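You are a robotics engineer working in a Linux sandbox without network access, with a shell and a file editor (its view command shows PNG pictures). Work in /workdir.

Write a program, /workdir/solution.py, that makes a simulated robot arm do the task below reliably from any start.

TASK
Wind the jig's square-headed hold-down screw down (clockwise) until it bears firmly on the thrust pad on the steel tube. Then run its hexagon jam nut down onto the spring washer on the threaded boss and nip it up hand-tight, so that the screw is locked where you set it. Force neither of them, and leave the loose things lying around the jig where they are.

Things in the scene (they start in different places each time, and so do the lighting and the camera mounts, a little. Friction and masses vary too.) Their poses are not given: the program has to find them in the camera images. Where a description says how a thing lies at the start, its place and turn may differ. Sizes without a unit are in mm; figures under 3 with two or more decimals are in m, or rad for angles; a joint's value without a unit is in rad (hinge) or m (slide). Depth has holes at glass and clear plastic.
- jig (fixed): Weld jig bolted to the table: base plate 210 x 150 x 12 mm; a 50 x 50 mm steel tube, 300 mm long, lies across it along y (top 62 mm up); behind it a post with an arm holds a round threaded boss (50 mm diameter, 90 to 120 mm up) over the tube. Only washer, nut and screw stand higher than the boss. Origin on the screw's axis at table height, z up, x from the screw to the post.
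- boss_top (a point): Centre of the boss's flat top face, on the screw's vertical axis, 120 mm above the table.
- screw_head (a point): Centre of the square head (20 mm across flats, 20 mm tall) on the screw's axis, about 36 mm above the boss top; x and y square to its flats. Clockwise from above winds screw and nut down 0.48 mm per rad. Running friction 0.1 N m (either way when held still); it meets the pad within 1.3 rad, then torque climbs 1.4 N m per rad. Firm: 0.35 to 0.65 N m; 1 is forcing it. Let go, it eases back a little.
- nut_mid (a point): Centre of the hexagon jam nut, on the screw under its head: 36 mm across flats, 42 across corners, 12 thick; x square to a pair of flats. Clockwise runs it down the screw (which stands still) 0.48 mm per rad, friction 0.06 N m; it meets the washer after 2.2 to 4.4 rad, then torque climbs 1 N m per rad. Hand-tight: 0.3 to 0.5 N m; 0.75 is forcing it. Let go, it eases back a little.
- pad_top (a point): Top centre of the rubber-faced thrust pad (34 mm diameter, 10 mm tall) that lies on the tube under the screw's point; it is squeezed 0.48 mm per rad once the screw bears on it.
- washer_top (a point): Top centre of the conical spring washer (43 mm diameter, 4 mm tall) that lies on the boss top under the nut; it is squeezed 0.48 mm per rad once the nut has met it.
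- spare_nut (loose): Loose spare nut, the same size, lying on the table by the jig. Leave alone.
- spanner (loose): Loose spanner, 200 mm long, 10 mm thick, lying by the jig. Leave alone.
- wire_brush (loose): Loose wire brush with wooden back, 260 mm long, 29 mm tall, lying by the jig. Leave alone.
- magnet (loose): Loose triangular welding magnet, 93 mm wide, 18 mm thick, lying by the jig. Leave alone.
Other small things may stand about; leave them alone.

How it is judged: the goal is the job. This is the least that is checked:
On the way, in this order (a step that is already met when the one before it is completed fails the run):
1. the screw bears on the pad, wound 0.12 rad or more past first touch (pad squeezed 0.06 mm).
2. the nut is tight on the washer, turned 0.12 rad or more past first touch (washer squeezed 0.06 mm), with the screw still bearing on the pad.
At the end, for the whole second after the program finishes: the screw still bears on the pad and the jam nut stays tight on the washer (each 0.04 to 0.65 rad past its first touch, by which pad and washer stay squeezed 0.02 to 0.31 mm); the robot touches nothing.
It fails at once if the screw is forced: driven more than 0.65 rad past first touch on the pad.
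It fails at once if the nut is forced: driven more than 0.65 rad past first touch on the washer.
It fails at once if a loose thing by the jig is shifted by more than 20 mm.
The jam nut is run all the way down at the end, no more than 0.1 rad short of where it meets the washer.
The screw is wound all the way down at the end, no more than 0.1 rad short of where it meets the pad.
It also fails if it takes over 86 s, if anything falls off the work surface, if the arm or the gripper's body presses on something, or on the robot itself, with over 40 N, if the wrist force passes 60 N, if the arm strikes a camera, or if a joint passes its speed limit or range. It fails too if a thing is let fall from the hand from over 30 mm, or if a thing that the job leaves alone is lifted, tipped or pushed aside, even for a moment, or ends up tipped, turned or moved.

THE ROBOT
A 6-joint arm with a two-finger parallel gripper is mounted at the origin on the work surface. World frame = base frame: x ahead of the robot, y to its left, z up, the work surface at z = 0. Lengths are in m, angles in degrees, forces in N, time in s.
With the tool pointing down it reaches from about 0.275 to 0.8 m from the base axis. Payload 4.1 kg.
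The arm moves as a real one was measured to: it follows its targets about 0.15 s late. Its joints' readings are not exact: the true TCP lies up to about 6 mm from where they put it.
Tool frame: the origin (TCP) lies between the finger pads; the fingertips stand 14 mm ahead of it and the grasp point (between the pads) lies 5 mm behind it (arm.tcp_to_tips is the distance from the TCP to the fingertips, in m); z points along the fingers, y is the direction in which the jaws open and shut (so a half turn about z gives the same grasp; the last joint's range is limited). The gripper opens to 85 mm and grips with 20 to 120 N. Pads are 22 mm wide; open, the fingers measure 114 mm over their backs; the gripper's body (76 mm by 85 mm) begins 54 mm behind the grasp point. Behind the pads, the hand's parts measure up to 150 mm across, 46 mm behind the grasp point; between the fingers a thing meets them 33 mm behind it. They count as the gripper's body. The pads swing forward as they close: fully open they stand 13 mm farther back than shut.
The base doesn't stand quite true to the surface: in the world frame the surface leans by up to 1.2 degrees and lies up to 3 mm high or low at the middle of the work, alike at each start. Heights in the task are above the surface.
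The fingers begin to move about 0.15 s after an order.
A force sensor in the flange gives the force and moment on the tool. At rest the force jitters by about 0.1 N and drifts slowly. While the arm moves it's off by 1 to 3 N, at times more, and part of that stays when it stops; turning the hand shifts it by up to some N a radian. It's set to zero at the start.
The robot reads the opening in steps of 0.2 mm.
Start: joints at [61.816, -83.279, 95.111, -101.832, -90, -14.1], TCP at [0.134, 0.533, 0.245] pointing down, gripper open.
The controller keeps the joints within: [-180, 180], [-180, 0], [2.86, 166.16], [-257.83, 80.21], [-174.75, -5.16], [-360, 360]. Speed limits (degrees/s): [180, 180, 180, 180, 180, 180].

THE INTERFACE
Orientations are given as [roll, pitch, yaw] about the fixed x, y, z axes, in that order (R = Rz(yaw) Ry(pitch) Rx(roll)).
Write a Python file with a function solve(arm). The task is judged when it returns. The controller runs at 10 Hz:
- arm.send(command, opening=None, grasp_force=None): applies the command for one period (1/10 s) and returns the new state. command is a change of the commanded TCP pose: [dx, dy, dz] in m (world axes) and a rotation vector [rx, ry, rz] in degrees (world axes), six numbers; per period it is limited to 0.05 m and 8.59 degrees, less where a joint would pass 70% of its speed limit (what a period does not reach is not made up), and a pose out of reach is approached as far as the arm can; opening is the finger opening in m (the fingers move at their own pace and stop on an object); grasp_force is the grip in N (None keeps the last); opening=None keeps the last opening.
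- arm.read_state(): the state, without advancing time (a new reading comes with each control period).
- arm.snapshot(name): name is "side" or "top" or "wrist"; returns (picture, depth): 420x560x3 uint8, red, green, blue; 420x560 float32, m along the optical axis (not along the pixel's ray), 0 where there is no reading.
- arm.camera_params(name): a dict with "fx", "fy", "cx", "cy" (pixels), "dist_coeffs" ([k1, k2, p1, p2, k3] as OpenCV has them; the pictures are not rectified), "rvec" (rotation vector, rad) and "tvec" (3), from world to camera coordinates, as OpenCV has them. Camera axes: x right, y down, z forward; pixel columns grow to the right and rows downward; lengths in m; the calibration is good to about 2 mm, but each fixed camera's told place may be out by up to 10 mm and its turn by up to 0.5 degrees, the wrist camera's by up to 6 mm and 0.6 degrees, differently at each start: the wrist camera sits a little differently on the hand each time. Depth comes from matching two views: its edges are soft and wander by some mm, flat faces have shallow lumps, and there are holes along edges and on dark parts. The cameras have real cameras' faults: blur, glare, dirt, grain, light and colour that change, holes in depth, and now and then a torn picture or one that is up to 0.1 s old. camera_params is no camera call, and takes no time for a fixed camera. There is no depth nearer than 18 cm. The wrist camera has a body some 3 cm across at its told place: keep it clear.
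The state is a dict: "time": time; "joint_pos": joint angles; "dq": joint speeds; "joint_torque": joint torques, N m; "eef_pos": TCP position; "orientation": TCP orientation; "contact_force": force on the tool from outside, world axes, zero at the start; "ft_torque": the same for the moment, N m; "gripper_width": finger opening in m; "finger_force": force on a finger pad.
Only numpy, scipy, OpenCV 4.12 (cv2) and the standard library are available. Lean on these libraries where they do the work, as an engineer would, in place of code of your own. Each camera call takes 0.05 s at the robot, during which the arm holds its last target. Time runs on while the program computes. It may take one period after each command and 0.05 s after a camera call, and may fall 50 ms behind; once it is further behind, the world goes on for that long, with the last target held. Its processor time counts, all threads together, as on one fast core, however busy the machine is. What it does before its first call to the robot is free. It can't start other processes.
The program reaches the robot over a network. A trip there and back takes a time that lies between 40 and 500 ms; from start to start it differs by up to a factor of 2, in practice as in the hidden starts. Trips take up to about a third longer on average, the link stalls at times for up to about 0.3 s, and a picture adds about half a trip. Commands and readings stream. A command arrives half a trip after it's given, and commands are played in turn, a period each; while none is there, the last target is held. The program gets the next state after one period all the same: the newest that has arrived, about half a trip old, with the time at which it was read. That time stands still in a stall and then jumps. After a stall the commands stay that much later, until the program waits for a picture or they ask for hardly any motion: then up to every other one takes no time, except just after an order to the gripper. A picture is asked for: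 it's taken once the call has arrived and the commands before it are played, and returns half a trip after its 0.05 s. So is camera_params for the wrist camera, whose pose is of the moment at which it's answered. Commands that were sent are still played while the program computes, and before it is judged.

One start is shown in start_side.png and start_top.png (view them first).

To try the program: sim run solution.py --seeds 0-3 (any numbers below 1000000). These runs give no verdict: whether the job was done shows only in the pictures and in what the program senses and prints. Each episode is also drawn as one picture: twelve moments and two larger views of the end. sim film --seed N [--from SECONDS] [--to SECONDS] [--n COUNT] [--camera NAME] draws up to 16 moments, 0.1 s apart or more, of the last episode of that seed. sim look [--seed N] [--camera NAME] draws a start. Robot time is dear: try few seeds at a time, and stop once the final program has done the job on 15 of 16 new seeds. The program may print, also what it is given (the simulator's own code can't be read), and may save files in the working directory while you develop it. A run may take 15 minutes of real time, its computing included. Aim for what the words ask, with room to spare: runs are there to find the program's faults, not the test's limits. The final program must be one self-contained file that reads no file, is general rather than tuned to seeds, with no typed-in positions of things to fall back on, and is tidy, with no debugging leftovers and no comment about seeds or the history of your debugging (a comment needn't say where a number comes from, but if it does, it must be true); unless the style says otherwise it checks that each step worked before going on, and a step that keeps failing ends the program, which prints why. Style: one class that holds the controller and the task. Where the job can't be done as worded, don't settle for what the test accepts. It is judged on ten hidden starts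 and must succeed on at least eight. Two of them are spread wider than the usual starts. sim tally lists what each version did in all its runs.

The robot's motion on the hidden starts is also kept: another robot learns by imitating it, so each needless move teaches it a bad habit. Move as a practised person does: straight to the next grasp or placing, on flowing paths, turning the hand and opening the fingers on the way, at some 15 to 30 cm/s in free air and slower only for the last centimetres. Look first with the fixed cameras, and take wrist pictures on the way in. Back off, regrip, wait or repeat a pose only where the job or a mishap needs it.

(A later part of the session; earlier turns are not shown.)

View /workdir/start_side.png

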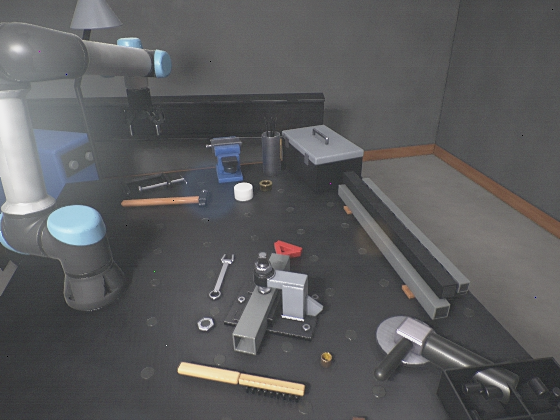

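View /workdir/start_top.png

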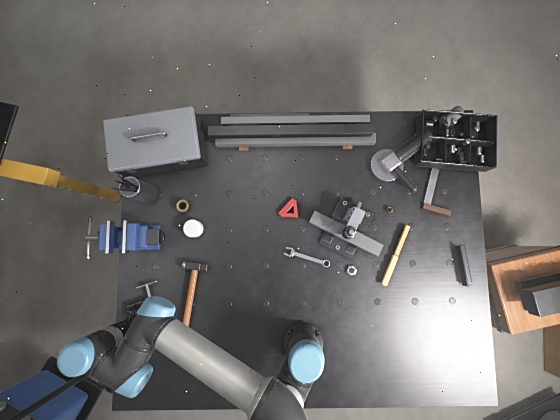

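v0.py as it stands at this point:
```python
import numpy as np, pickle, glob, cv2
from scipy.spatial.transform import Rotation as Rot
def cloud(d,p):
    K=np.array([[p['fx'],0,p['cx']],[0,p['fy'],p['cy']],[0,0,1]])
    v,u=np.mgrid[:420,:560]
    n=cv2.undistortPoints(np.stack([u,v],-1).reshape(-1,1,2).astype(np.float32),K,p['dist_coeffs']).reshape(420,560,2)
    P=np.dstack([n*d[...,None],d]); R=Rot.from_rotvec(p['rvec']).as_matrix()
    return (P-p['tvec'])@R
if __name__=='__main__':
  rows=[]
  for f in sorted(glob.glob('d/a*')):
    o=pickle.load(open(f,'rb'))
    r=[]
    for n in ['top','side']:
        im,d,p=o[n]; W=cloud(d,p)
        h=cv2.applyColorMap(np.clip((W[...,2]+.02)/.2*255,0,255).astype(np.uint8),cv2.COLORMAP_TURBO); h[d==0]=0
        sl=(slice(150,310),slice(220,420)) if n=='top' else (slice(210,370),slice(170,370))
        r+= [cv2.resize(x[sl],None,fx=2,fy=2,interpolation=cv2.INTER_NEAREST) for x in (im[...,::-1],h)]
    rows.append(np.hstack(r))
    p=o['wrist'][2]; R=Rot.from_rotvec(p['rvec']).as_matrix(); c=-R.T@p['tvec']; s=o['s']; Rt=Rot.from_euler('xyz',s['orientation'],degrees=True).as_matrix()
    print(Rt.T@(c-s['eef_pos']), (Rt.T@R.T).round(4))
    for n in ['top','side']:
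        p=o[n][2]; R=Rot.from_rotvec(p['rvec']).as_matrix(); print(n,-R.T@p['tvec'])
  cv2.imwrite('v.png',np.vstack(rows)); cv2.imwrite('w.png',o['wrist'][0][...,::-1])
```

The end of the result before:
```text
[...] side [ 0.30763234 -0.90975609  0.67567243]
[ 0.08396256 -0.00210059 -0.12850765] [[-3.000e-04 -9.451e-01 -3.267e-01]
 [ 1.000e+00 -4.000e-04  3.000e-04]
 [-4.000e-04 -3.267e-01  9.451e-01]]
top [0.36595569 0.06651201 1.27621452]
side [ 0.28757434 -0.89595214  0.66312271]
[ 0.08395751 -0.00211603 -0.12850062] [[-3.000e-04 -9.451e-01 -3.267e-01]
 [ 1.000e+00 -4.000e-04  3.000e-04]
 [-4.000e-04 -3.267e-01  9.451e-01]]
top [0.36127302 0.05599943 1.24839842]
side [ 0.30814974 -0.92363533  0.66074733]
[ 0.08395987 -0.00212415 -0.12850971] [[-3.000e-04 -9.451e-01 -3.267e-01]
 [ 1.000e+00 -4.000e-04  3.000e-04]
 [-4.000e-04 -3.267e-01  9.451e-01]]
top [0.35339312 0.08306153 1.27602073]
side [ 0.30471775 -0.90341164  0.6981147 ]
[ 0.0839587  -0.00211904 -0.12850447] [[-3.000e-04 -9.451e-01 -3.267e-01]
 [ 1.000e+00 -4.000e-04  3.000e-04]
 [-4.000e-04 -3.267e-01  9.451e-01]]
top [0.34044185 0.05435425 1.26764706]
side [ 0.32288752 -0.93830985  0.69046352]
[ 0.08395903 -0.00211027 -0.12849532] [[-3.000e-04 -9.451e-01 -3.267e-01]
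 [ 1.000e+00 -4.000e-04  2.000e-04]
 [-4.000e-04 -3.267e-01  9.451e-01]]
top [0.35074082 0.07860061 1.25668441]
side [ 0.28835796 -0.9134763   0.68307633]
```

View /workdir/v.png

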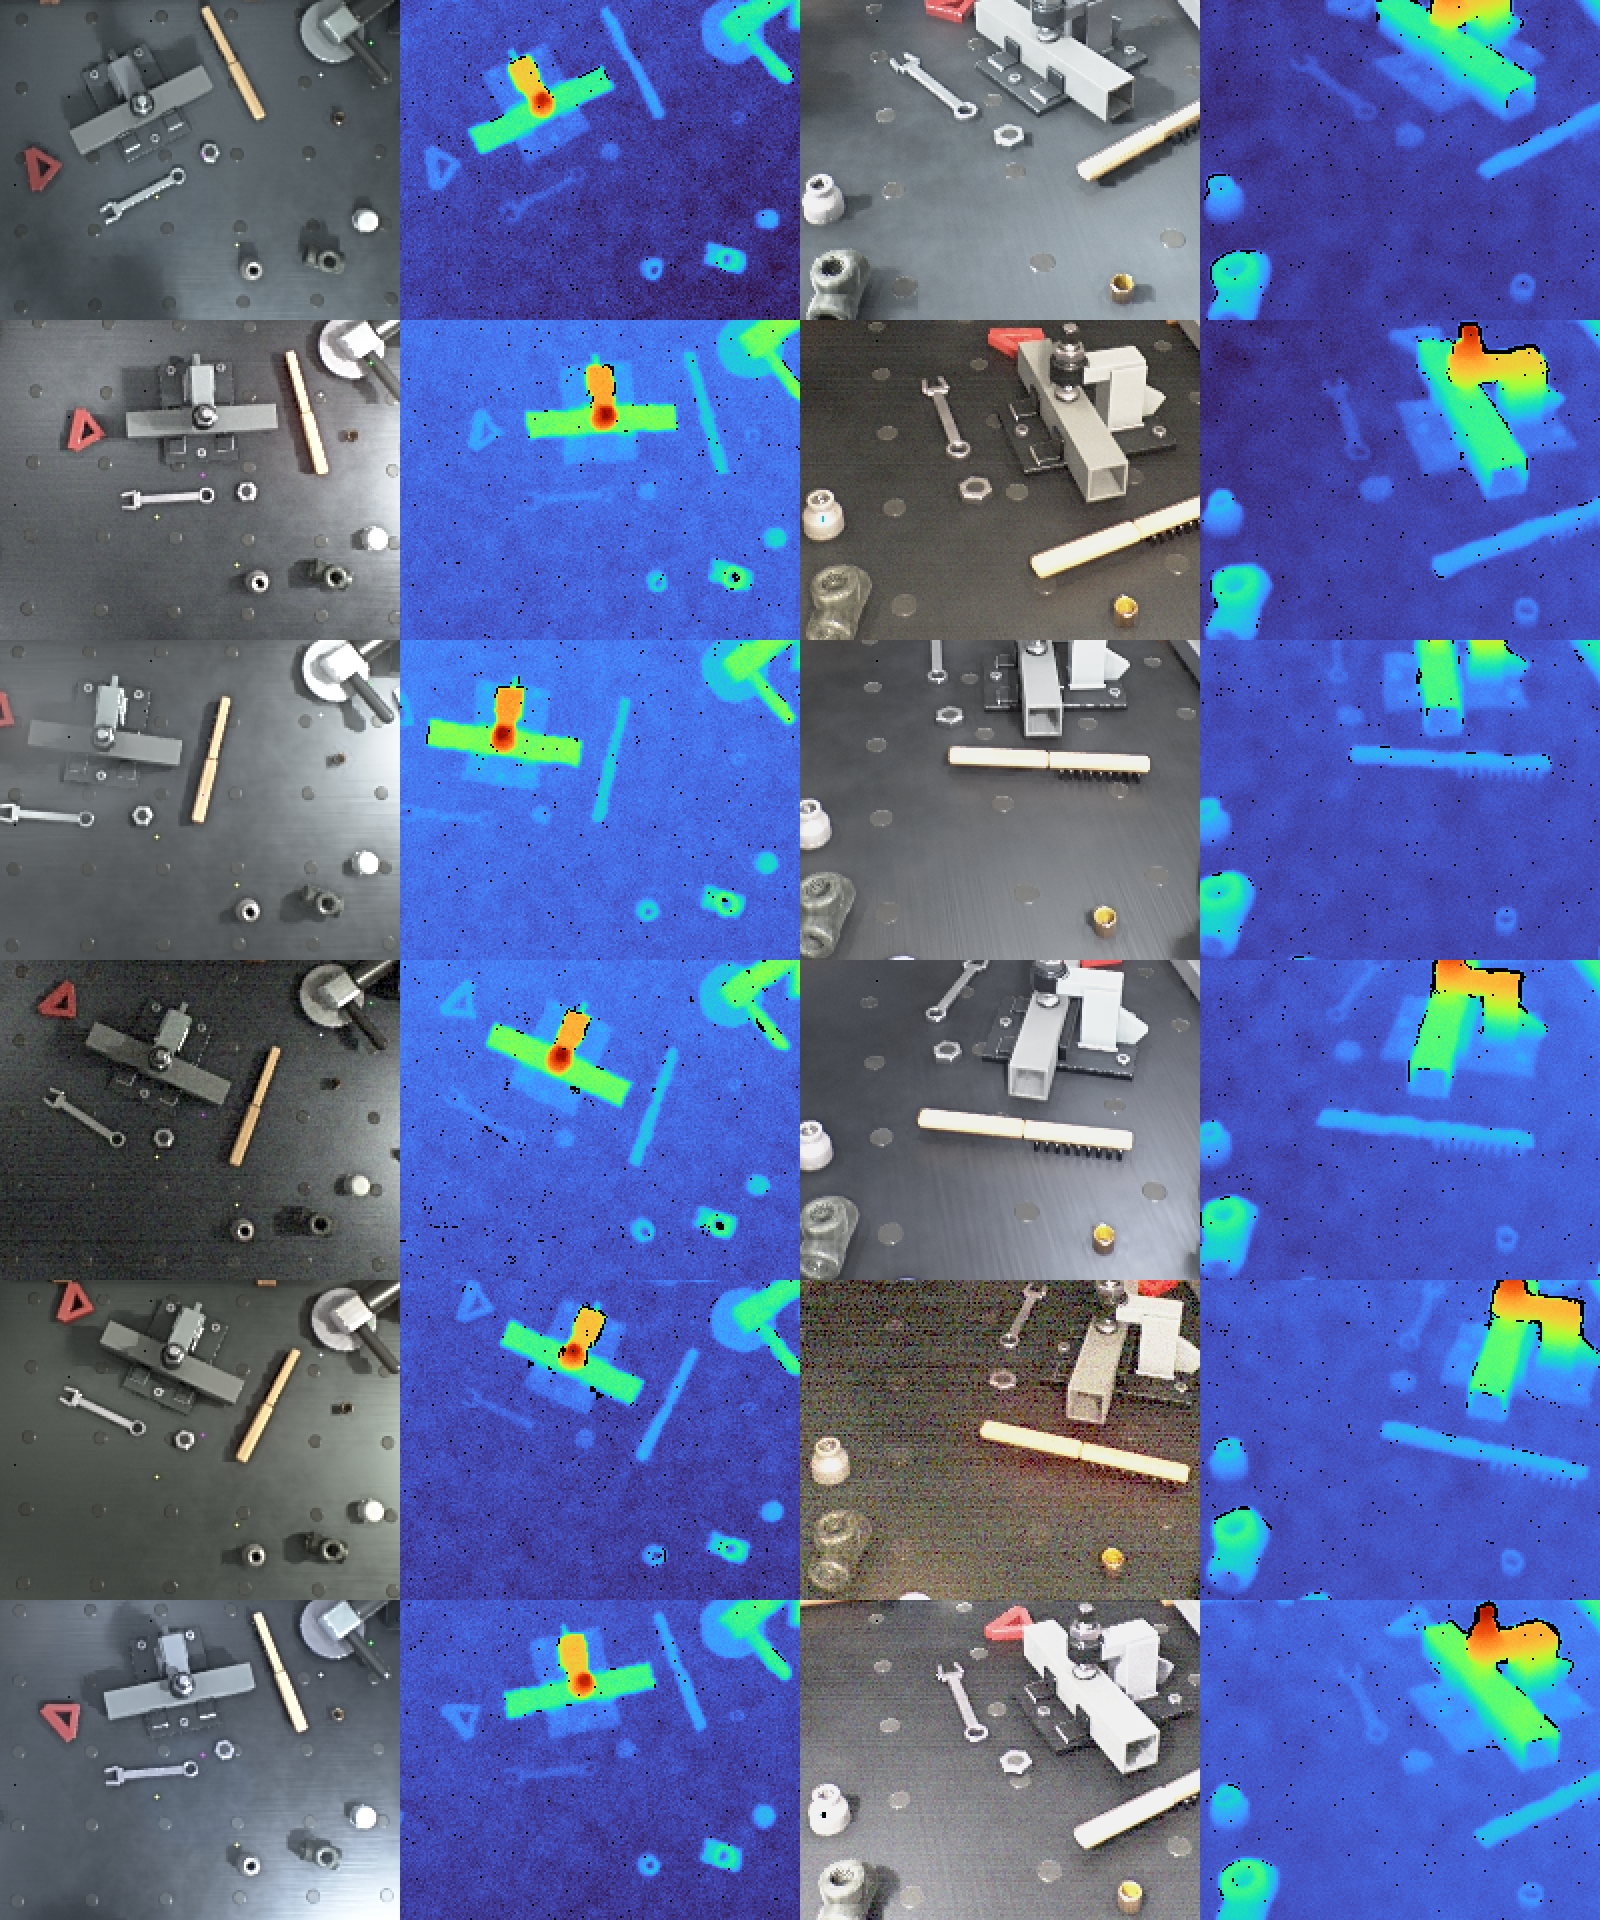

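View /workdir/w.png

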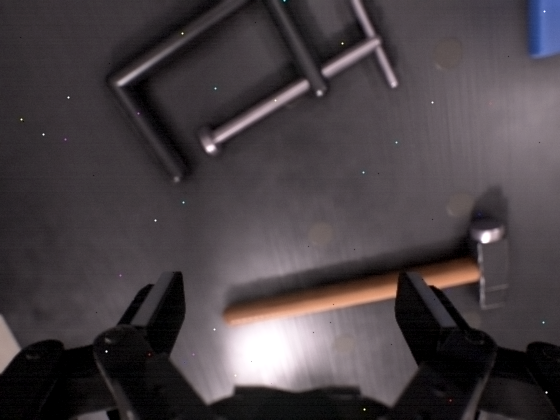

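```bash
cd /workdir; cat > v1.py <<'E'
from v0 import *
import time
def coarse(d,p):
    W=cloud(d,p)[d>0]
    r=np.hypot(W[:,0],W[:,1])
    W=W[(r>.2)&(r<.9)&(W[:,0]>0.1)&(W[:,2]>-.04)]
    T=W[np.abs(W[:,2])<.03][::7]; A=np.c_[T[:,:2],np.ones(len(T))]; k=np.ones(len(T),bool)
    for tol in (.012,.008,.005,.005):
        c=np.linalg.lstsq(A[k],T[k,2],rcond=None)[0]; k=np.abs(A@c-T[:,2])<tol
    h=W[:,2]-W[:,:2]@c[:2]-c[2]
    res=.005; n=(180,360)
    i=((W[:,0])/res).astype(int); j=((W[:,1]+.9)/res).astype(int)
    H=np.full(n,-1,np.float32); np.maximum.at(H,(i,j),h)
    H=np.where(H<-.5,cv2.medianBlur(H,3),H).clip(0,.25)
    x,y=np.mgrid[-34:35,-34:35]*res
    best=[]
    for a in np.radians(np.arange(0,360,6)):
        u=x*np.cos(a)+y*np.sin(a); v=-x*np.sin(a)+y*np.cos(a)
        t=np.zeros(x.shape,np.float32)
        t[(abs(u)<.025)&(abs(v)<.15)]=.062
        t[(u>0)&(u<.105)&(abs(v)<.022)]=.115
        t[np.hypot(u,v)<.025]=.13; t[np.hypot(u,v)<.012]=.16
        s=cv2.matchTemplate(H,t,cv2.TM_CCOEFF_NORMED); _,m,_,l=cv2.minMaxLoc(s)
        best.append((m,(l[1]+34.5)*res,(l[0]+34.5)*res-.9,np.degrees(a)))
    m,X,Y,a=max(best)
    k=(np.hypot(W[:,0]-X,W[:,1]-Y)<.03)&(h>.135)
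    return m,X,Y,a,W[k].mean(0),h[k].max(),c
if __name__=='__main__':
  for f in sorted(glob.glob('d/a*')):
    o=pickle.load(open(f,'rb')); t=time.time(); print(coarse(*o['top'][1:]),time.time()-t)
E
python3 v1.py
```

```text
(0.9066494107246399, 0.5325, 0.0625, np.float64(24.000000000000004), array([0.53338303, 0.06079946, 0.14720085]), np.float64(0.17188430672566696), array([ 0.01157036,  0.00989083, -0.0116626 ])) 0.28075146675109863
(0.9197664856910706, 0.5375, -0.05249999999999999, np.float64(6.000000000000001), array([ 0.53474568, -0.05002398,  0.15930721]), np.float64(0.17104617436616357), array([ 0.01224227, -0.0034112 ,  0.00048058])) 0.349682092666626
(0.9114187955856323, 0.5525, 0.11249999999999993, np.float64(354.0), array([0.55179024, 0.11385858, 0.15953857]), np.float64(0.16627060281718875), array([0.0115056 , 0.00409648, 0.00227757])) 0.3339407444000244
(0.9229078888893127, 0.5575, 0.012499999999999956, np.float64(336.0), array([0.5537347 , 0.01251239, 0.157043  ]), np.float64(0.1688900868983542), array([ 0.01679065,  0.0036806 , -0.00307525])) 0.7525432109832764
(0.9035519957542419, 0.5925, 0.0024999999999999467, np.float64(336.0), array([0.59221194, 0.00415603, 0.14852895]), np.float64(0.16958981482689683), array([ 0.01035249,  0.00257623, -0.00893534])) 0.276273250579834
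(0.911575198173523, 0.5675, -0.03249999999999997, np.float64(12.000000000000002), array([ 0.56268418, -0.0311872 ,  0.149434  ]), np.float64(0.16962685946826028), array([ 0.01338915,  0.00275821, -0.00998923])) 0.19109058380126953
```

```bash
cd /workdir; (sed -n '1,8p' v0.py; sed -n '2,/return m,X/p' v1.py; cat <<'E'
import os
def solve(arm):
    s=arm.read_state(); P=s['eef_pos'].copy(); yaw=[s['orientation'][2]]
    out={'s0':s,'w0':arm.camera_params('wrist'),'views':[],'log':[]}
    im,d=arm.snapshot('top'); p=arm.camera_params('top'); out['top']=(im,d,p)
    m,X,Y,a,c,hm,pl=coarse(d,p)
    def go(Q,y,v=.25):
        n=int(max(np.linalg.norm(Q-P)/v*1.5,abs(y-yaw[0])/50,.5)*10)+1
        t=np.linspace(0,1,n+1); u=np.diff(3*t*t-2*t**3); D=Q-P; dy=y-yaw[0]
        for k in u:
            s=arm.send([*(D*k),0,0,dy*k]); P[:]+=D*k; yaw[0]+=dy*k; out['log'].append((P.copy(),yaw[0],s))
        for k in range(5):
            s=arm.send([0]*6); out['log'].append((P.copy(),yaw[0],s))
    for z,y in [(.27,120),(.225,120),(.225,30),(.20,30),(.225,-60)]:
        go(np.array([c[0],c[1],z]),y)
        im,d=arm.snapshot('wrist'); p=arm.camera_params('wrist'); out['views'].append((im,d,p,arm.read_state()))
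        print(P,yaw,arm.read_state()['eef_pos'],arm.read_state()['orientation'],arm.read_state()['contact_force'],arm.read_state()['ft_torque'])
    pickle.dump(out,open('d/b_%d.pkl'%(int(abs(out['top'][2]['tvec'][0])*1e5)),'wb'))
E
) > p1.py; sim run p1.py --seeds 0-3
cat > v2.py <<'E'
from v0 import *
rows=[]
for f in sorted(glob.glob('d/b_*')):
    o=pickle.load(open(f,'rb'))
    rows.append(np.hstack([o['views'][i][0][...,::-1] for i in (0,1,3)]))
cv2.imwrite('v.png',np.vstack(rows))
E
python3 v2.py
```

View /workdir/v.png

```text
seed 0: ran (13.82 s, 0.23 s of it while the program computed)
  peaks (forces smoothed over 0.04 s; joint_speed as a share of its limit): {'wrist_N': 0.49, 'joint_speed': 0.39}
  printed:
    [0.5512518  0.11265501 0.27      ] [np.float64(120.0)] [0.55124985 0.11265699 0.26999886] [-1.79999484e+02 -7.63780660e-05  1.19998676e+02] [-8.15580356 -0.91886986 -0.43889187] [-0.03665981  0.26781977  0.00323043]
    [0.5512518  0.11265501 0.225     ] [np.float64(120.0)] [0.55125251 0.11266    0.22500588] [ 1.79999568e+02 -2.91363035e-04  1.19998676e+02] [-7.73041575 -1.51858145  0.09380129] [-0.05901435  0.28281351 -0.01532091]
    [0.5512518  0.11265501 0.225     ] [np.float64(30.000000000000007)] [0.55125239 0.11265689 0.22500588] [ 1.79999710e+02 -6.58010901e-05  2.99998410e+01] [ 6.72884355 -4.33735413  0.51398302] [-0.16226503 -0.23015679 -0.06520034]
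    [0.5512518  0.11265501 0.2       ] [np.float64(30.000000000000007)] [0.55125462 0.11265681 0.2000118 ] [ 1.79999343e+02 -6.47432616e-04  2.99991534e+01] [ 6.73617396 -4.52171103 -0.251987  ] [-0.18100678 -0.19803691 -0.06392003]
    [0.5512518  0.11265501 0.225     ] [np.float64(-59.99999999999999)] [0.55124749 0.11266364 0.22499357] [ 1.79998903e+02  4.43042470e-04 -5.99996819e+01] [  4.11151779 -19.21592727  -0.52378583] [-0.67539885 -0.10877186 -0.1846639 ]
seed 1: ran (14.52 s, 0.92 s of it while the program computed)
  peaks (forces smoothed over 0.04 s; joint_speed as a share of its limit): {'wrist_N': 0.49, 'joint_speed': 0.39}
  printed:
    [0.53345901 0.06030255 0.27      ] [np.float64(119.99999999999999)] [0.53345212 0.06029076 0.26999308] [-1.79999494e+02 -1.27915632e-04  1.19997989e+02] [3.05954012 5.31968071 0.75890006] [ 0.01300081 -0.01395337 -0.07905312]
    [0.53345901 0.06030255 0.225     ] [np.float64(119.99999999999999)] [0.53345615 0.06030279 0.22500287] [1.79999964e+02 2.95419382e-04 1.20001427e+02] [ 2.83326632  5.14466049 -0.14341534] [ 0.00913547 -0.01896905 -0.08170781]
    [0.53345901 0.06030255 0.225     ] [np.float64(30.000000000000014)] [0.53344991 0.06030367 0.22499882] [ 1.79999705e+02 -3.62361804e-05  3.00025912e+01] [-5.21681368 -1.10998682  0.4779546 ] [-0.01689647  0.01659643  0.0137062 ]
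    [0.53345901 0.06030255 0.2       ] [np.float64(30.0)] [0.5334536  0.06030629 0.2000053 ] [ 1.79999823e+02 -1.00134892e-03  3.00012161e+01] [-4.67696846 -1.13150264  0.27647786] [-0.01849192  0.0095298   0.0133403 ]
    [0.53345901 0.06030255 0.225     ] [np.float64(-60.00000000000001)] [0.53345494 0.06030296 0.22499833] [-1.79999964e+02 -2.95419986e-04 -5.99976193e+01] [-11.45125337   7.05177489   0.1158257 ] [ 0.0341298   0.05365559 -0.15047045]
seed 2: ran (14.25 s, 0.15 s of it while the program computed)
  peaks (forces smoothed over 0.04 s; joint_speed as a share of its limit): {'wrist_N': 0.49, 'joint_speed': 0.39}
  printed:
    [0.55496568 0.01282961 0.27      ] [np.float64(120.0)] [0.55497809 0.01283563 0.27000697] [ 1.79998550e+02 -2.48349592e-04  1.19999364e+02] [0.72080455 1.79006051 0.34827104] [-0.02607467 -0.00676964  0.00762654]
    [0.55496568 0.01282961 0.225     ] [np.float64(120.0)] [0.55496923 0.01283124 0.22500288] [-1.79999506e+02 -1.68392290e-04  1.20000051e+02] [0.33293784 1.73274788 0.23717031] [-0.0282888   0.01469992  0.0273127 ]
    [0.55496568 0.01282961 0.225     ] [np.float64(30.000000000000007)] [0.55496923 0.01283124 0.22500288] [-1.79999832e+02  4.93506611e-04  3.00012161e+01] [-1.36146708 -2.08453636 -0.0750502 ] [-0.00196849 -0.00587912 -0.03522741]
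    [0.55496568 0.01282961 0.2       ] [np.float64(30.000000000000007)] [0.55497171 0.01283731 0.20000453] [ 1.79999703e+02 -1.22359123e-05  3.00005285e+01] [-1.54344498 -1.70093282 -0.44167279] [ 0.000726   -0.01227487 -0.04290848]
    [0.55496568 0.01282961 0.225     ] [np.float64(-59.99999999999999)] [0.55496894 0.01282468 0.22499186] [ 1.79999001e+02  6.34183831e-04 -5.99996819e+01] [-4.69693433 -0.20267719 -0.14963625] [-0.02144077 -0.03114117 -0.02487624]
seed 3: ran (14.62 s, 0.62 s of it while the program computed)
  peaks (forces smoothed over 0.04 s; joint_speed as a share of its limit): {'wrist_N': 0.49, 'joint_speed': 0.39}
  printed:
    [ 0.53545687 -0.04979448  0.27      ] [np.float64(120.00000000000001)] [ 0.53546373 -0.04979932  0.27000112] [ 1.79999500e+02 -1.47708996e-04  1.19998676e+02] [-1.42506736  0.84387592 -0.96678939] [-0.02909647  0.0166721   0.00572239]
    [ 0.53545687 -0.04979448  0.225     ] [np.float64(120.00000000000001)] [ 0.53546296 -0.0497924   0.22501342] [1.79999056e+02 3.77003629e-04 1.20000739e+02] [-1.74378163  0.86130775  0.43285548] [0.00197269 0.02733656 0.01334427]
    [ 0.53545687 -0.04979448  0.225     ] [np.float64(30.0)] [ 0.53546216 -0.04979542  0.22499638] [-1.79999772e+02  4.68914525e-04  3.00019036e+01] [ 0.35656149 -1.46112629 -0.48885728] [-0.01920591  0.00153298 -0.01843674]
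    [ 0.53545687 -0.04979448  0.2       ] [np.float64(30.0)] [ 0.53546546 -0.04978666  0.19999944] [-1.79999852e+02 -5.00093164e-04  3.00012161e+01] [-0.01145905 -1.94059941 -0.88355602] [-0.0455697   0.02820583 -0.00908222]
    [ 0.53545687 -0.04979448  0.225     ] [np.float64(-60.00000000000001)] [ 0.53546977 -0.04979151  0.22500333] [-1.79999580e+02 -8.21312791e-04 -5.99989944e+01] [-1.8872162  -3.41983695 -1.03906431] [-0.05415044  0.0318759  -0.02852663]
seed 0 drawn, picture: /workdir/pics/film_10_0.png
seed 1 drawn, picture: /workdir/pics/film_10_1.png
seed 2 drawn, picture: /workdir/pics/film_10_2.png
seed 3 drawn, picture: /workdir/pics/film_10_3.png
4 run
```

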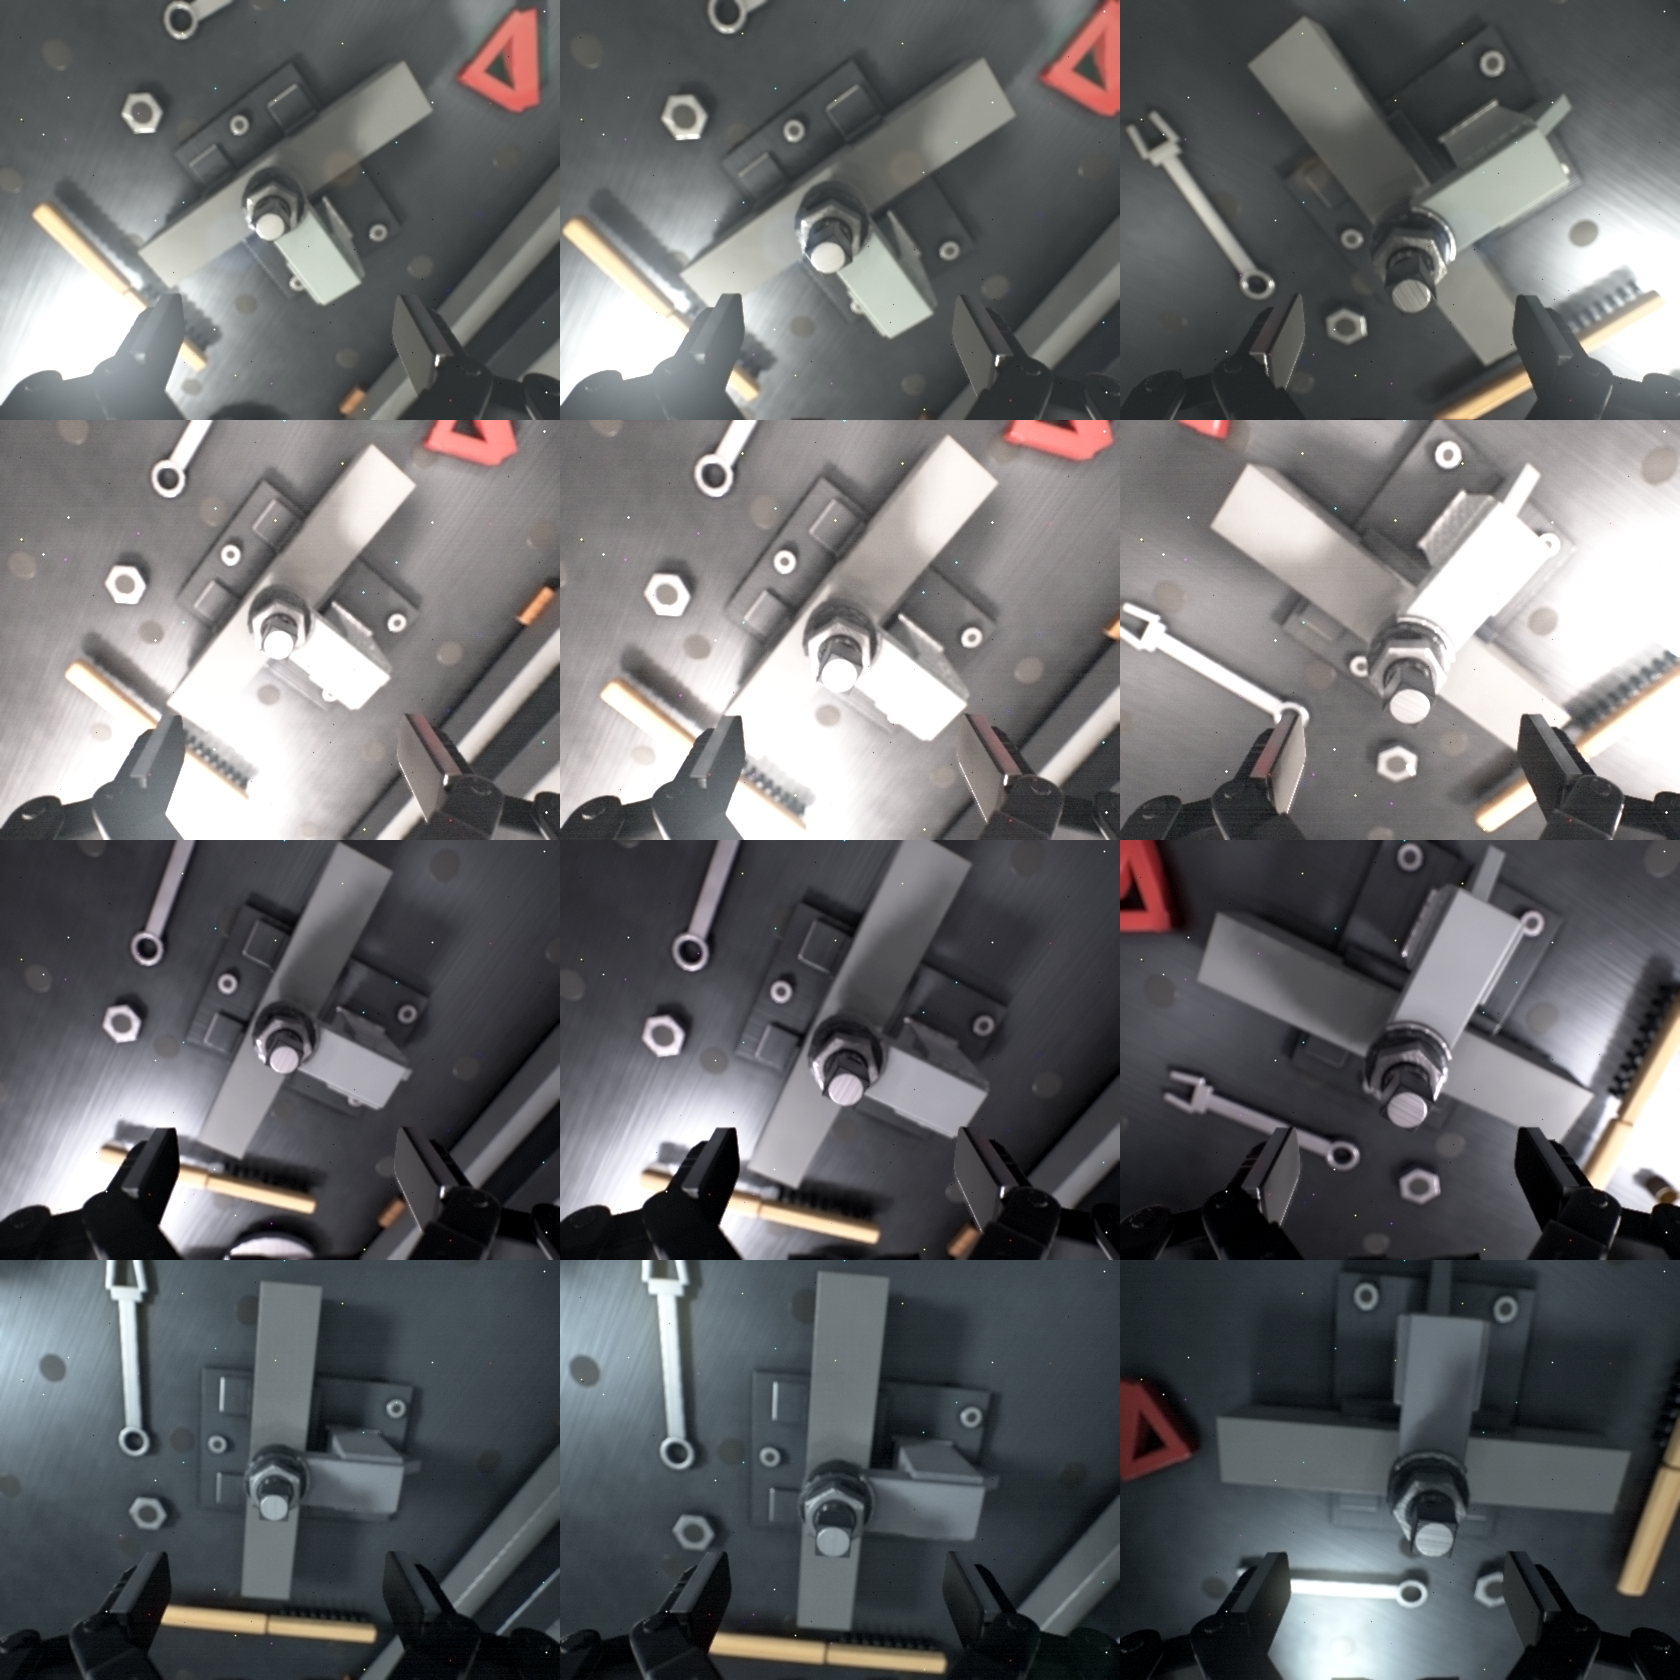

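```bash
cd /workdir; cat > v2.py <<'E'
from v0 import *
def proj(X,p):
    K=np.array([[p['fx'],0,p['cx']],[0,p['fy'],p['cy']],[0,0,1]])
    return cv2.projectPoints(np.array(X,float).reshape(-1,3),p['rvec'],p['tvec'],K,p['dist_coeffs'])[0][:,0]
if __name__=='__main__':
  rows=[];rows2=[]
  for f in sorted(glob.glob('d/b_*')):
    o=pickle.load(open(f,'rb')); r=[];r2=[]
    for im,d,p,s in o['views']:
        u,v=proj([*s['eef_pos'][:2],.145],p)[0].astype(int)
        c=im[v-60:v+60,u-60:u+60,::-1]; c=(255*(c/c.max())**.7).astype(np.uint8)
        r.append(cv2.resize(c,None,fx=3,fy=3,interpolation=cv2.INTER_CUBIC))
        W=cloud(d,p); h=cv2.applyColorMap(np.clip((W[...,2]-.1)/.075*255,0,255).astype(np.uint8),cv2.COLORMAP_TURBO); h[d==0]=0
        r2.append(cv2.resize(h[v-60:v+60,u-60:u+60],None,fx=3,fy=3,interpolation=cv2.INTER_NEAREST))
    rows.append(np.hstack(r));rows2.append(np.hstack(r2))
  cv2.imwrite('v.png',np.vstack(rows));cv2.imwrite('w.png',np.vstack(rows2))
E
python3 v2.py
cat > plot.py <<'E'
import numpy as np, cv2
COL=[(0,0,220),(0,150,0),(220,0,0),(0,0,0),(200,0,200),(0,160,200)]
def panel(x,Y,title='',w=600,h=260):
    im=np.full((h,w,3),255,np.uint8); Y=np.array(Y,float).reshape(len(x),-1); x=np.array(x,float)
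    lo,hi=np.nanmin(Y),np.nanmax(Y)+1e-9; a,b=x.min(),x.max()+1e-9
    X=50+(x-a)/(b-a)*(w-60); f=lambda y:h-20-(y-lo)/(hi-lo)*(h-40)
    def ticks(lo,hi):
        s=10**np.floor(np.log10((hi-lo)/4)); s*=min([1,2,5,10],key=lambda k:abs((hi-lo)/s/k-7)); return np.arange(np.ceil(lo/s),hi/s)*s
    for t in ticks(lo,hi):
        cv2.line(im,(50,int(f(t))),(w,int(f(t))),(220,)*3); cv2.putText(im,'%.4g'%t,(0,int(f(t))+4),0,.4,(0,0,0))
    for t in ticks(a,b):
        u=int(50+(t-a)/(b-a)*(w-60)); cv2.line(im,(u,20),(u,h-20),(220,)*3); cv2.putText(im,'%.4g'%t,(u-10,h-5),0,.4,(0,0,0))
    for k in range(Y.shape[1]): cv2.polylines(im,[np.c_[X,f(Y[:,k])].astype(np.int32)],False,COL[k],1,cv2.LINE_AA)
    cv2.putText(im,title,(60,14),0,.5,(0,0,0)); return im
E
cat > v3.py <<'E'
from v0 import *
from plot import *
rows=[]
for f in sorted(glob.glob('d/b_*')):
    o=pickle.load(open(f,'rb')); L=o['log']; t=[l[2]['time'] for l in L]; i=np.arange(len(L))
    rows.append(np.hstack([panel(i,[(l[1],l[2]['orientation'][2],l[2]['joint_pos'][5]) for l in L],'yaw'),panel(i,[l[2]['contact_force'] for l in L],'F'),panel(i,[l[2]['ft_torque'] for l in L],'M')]))
cv2.imwrite('x.png',np.vstack(rows))
E
python3 v3.py
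```

View /workdir/v.png

View /workdir/w.png

View /workdir/x.png

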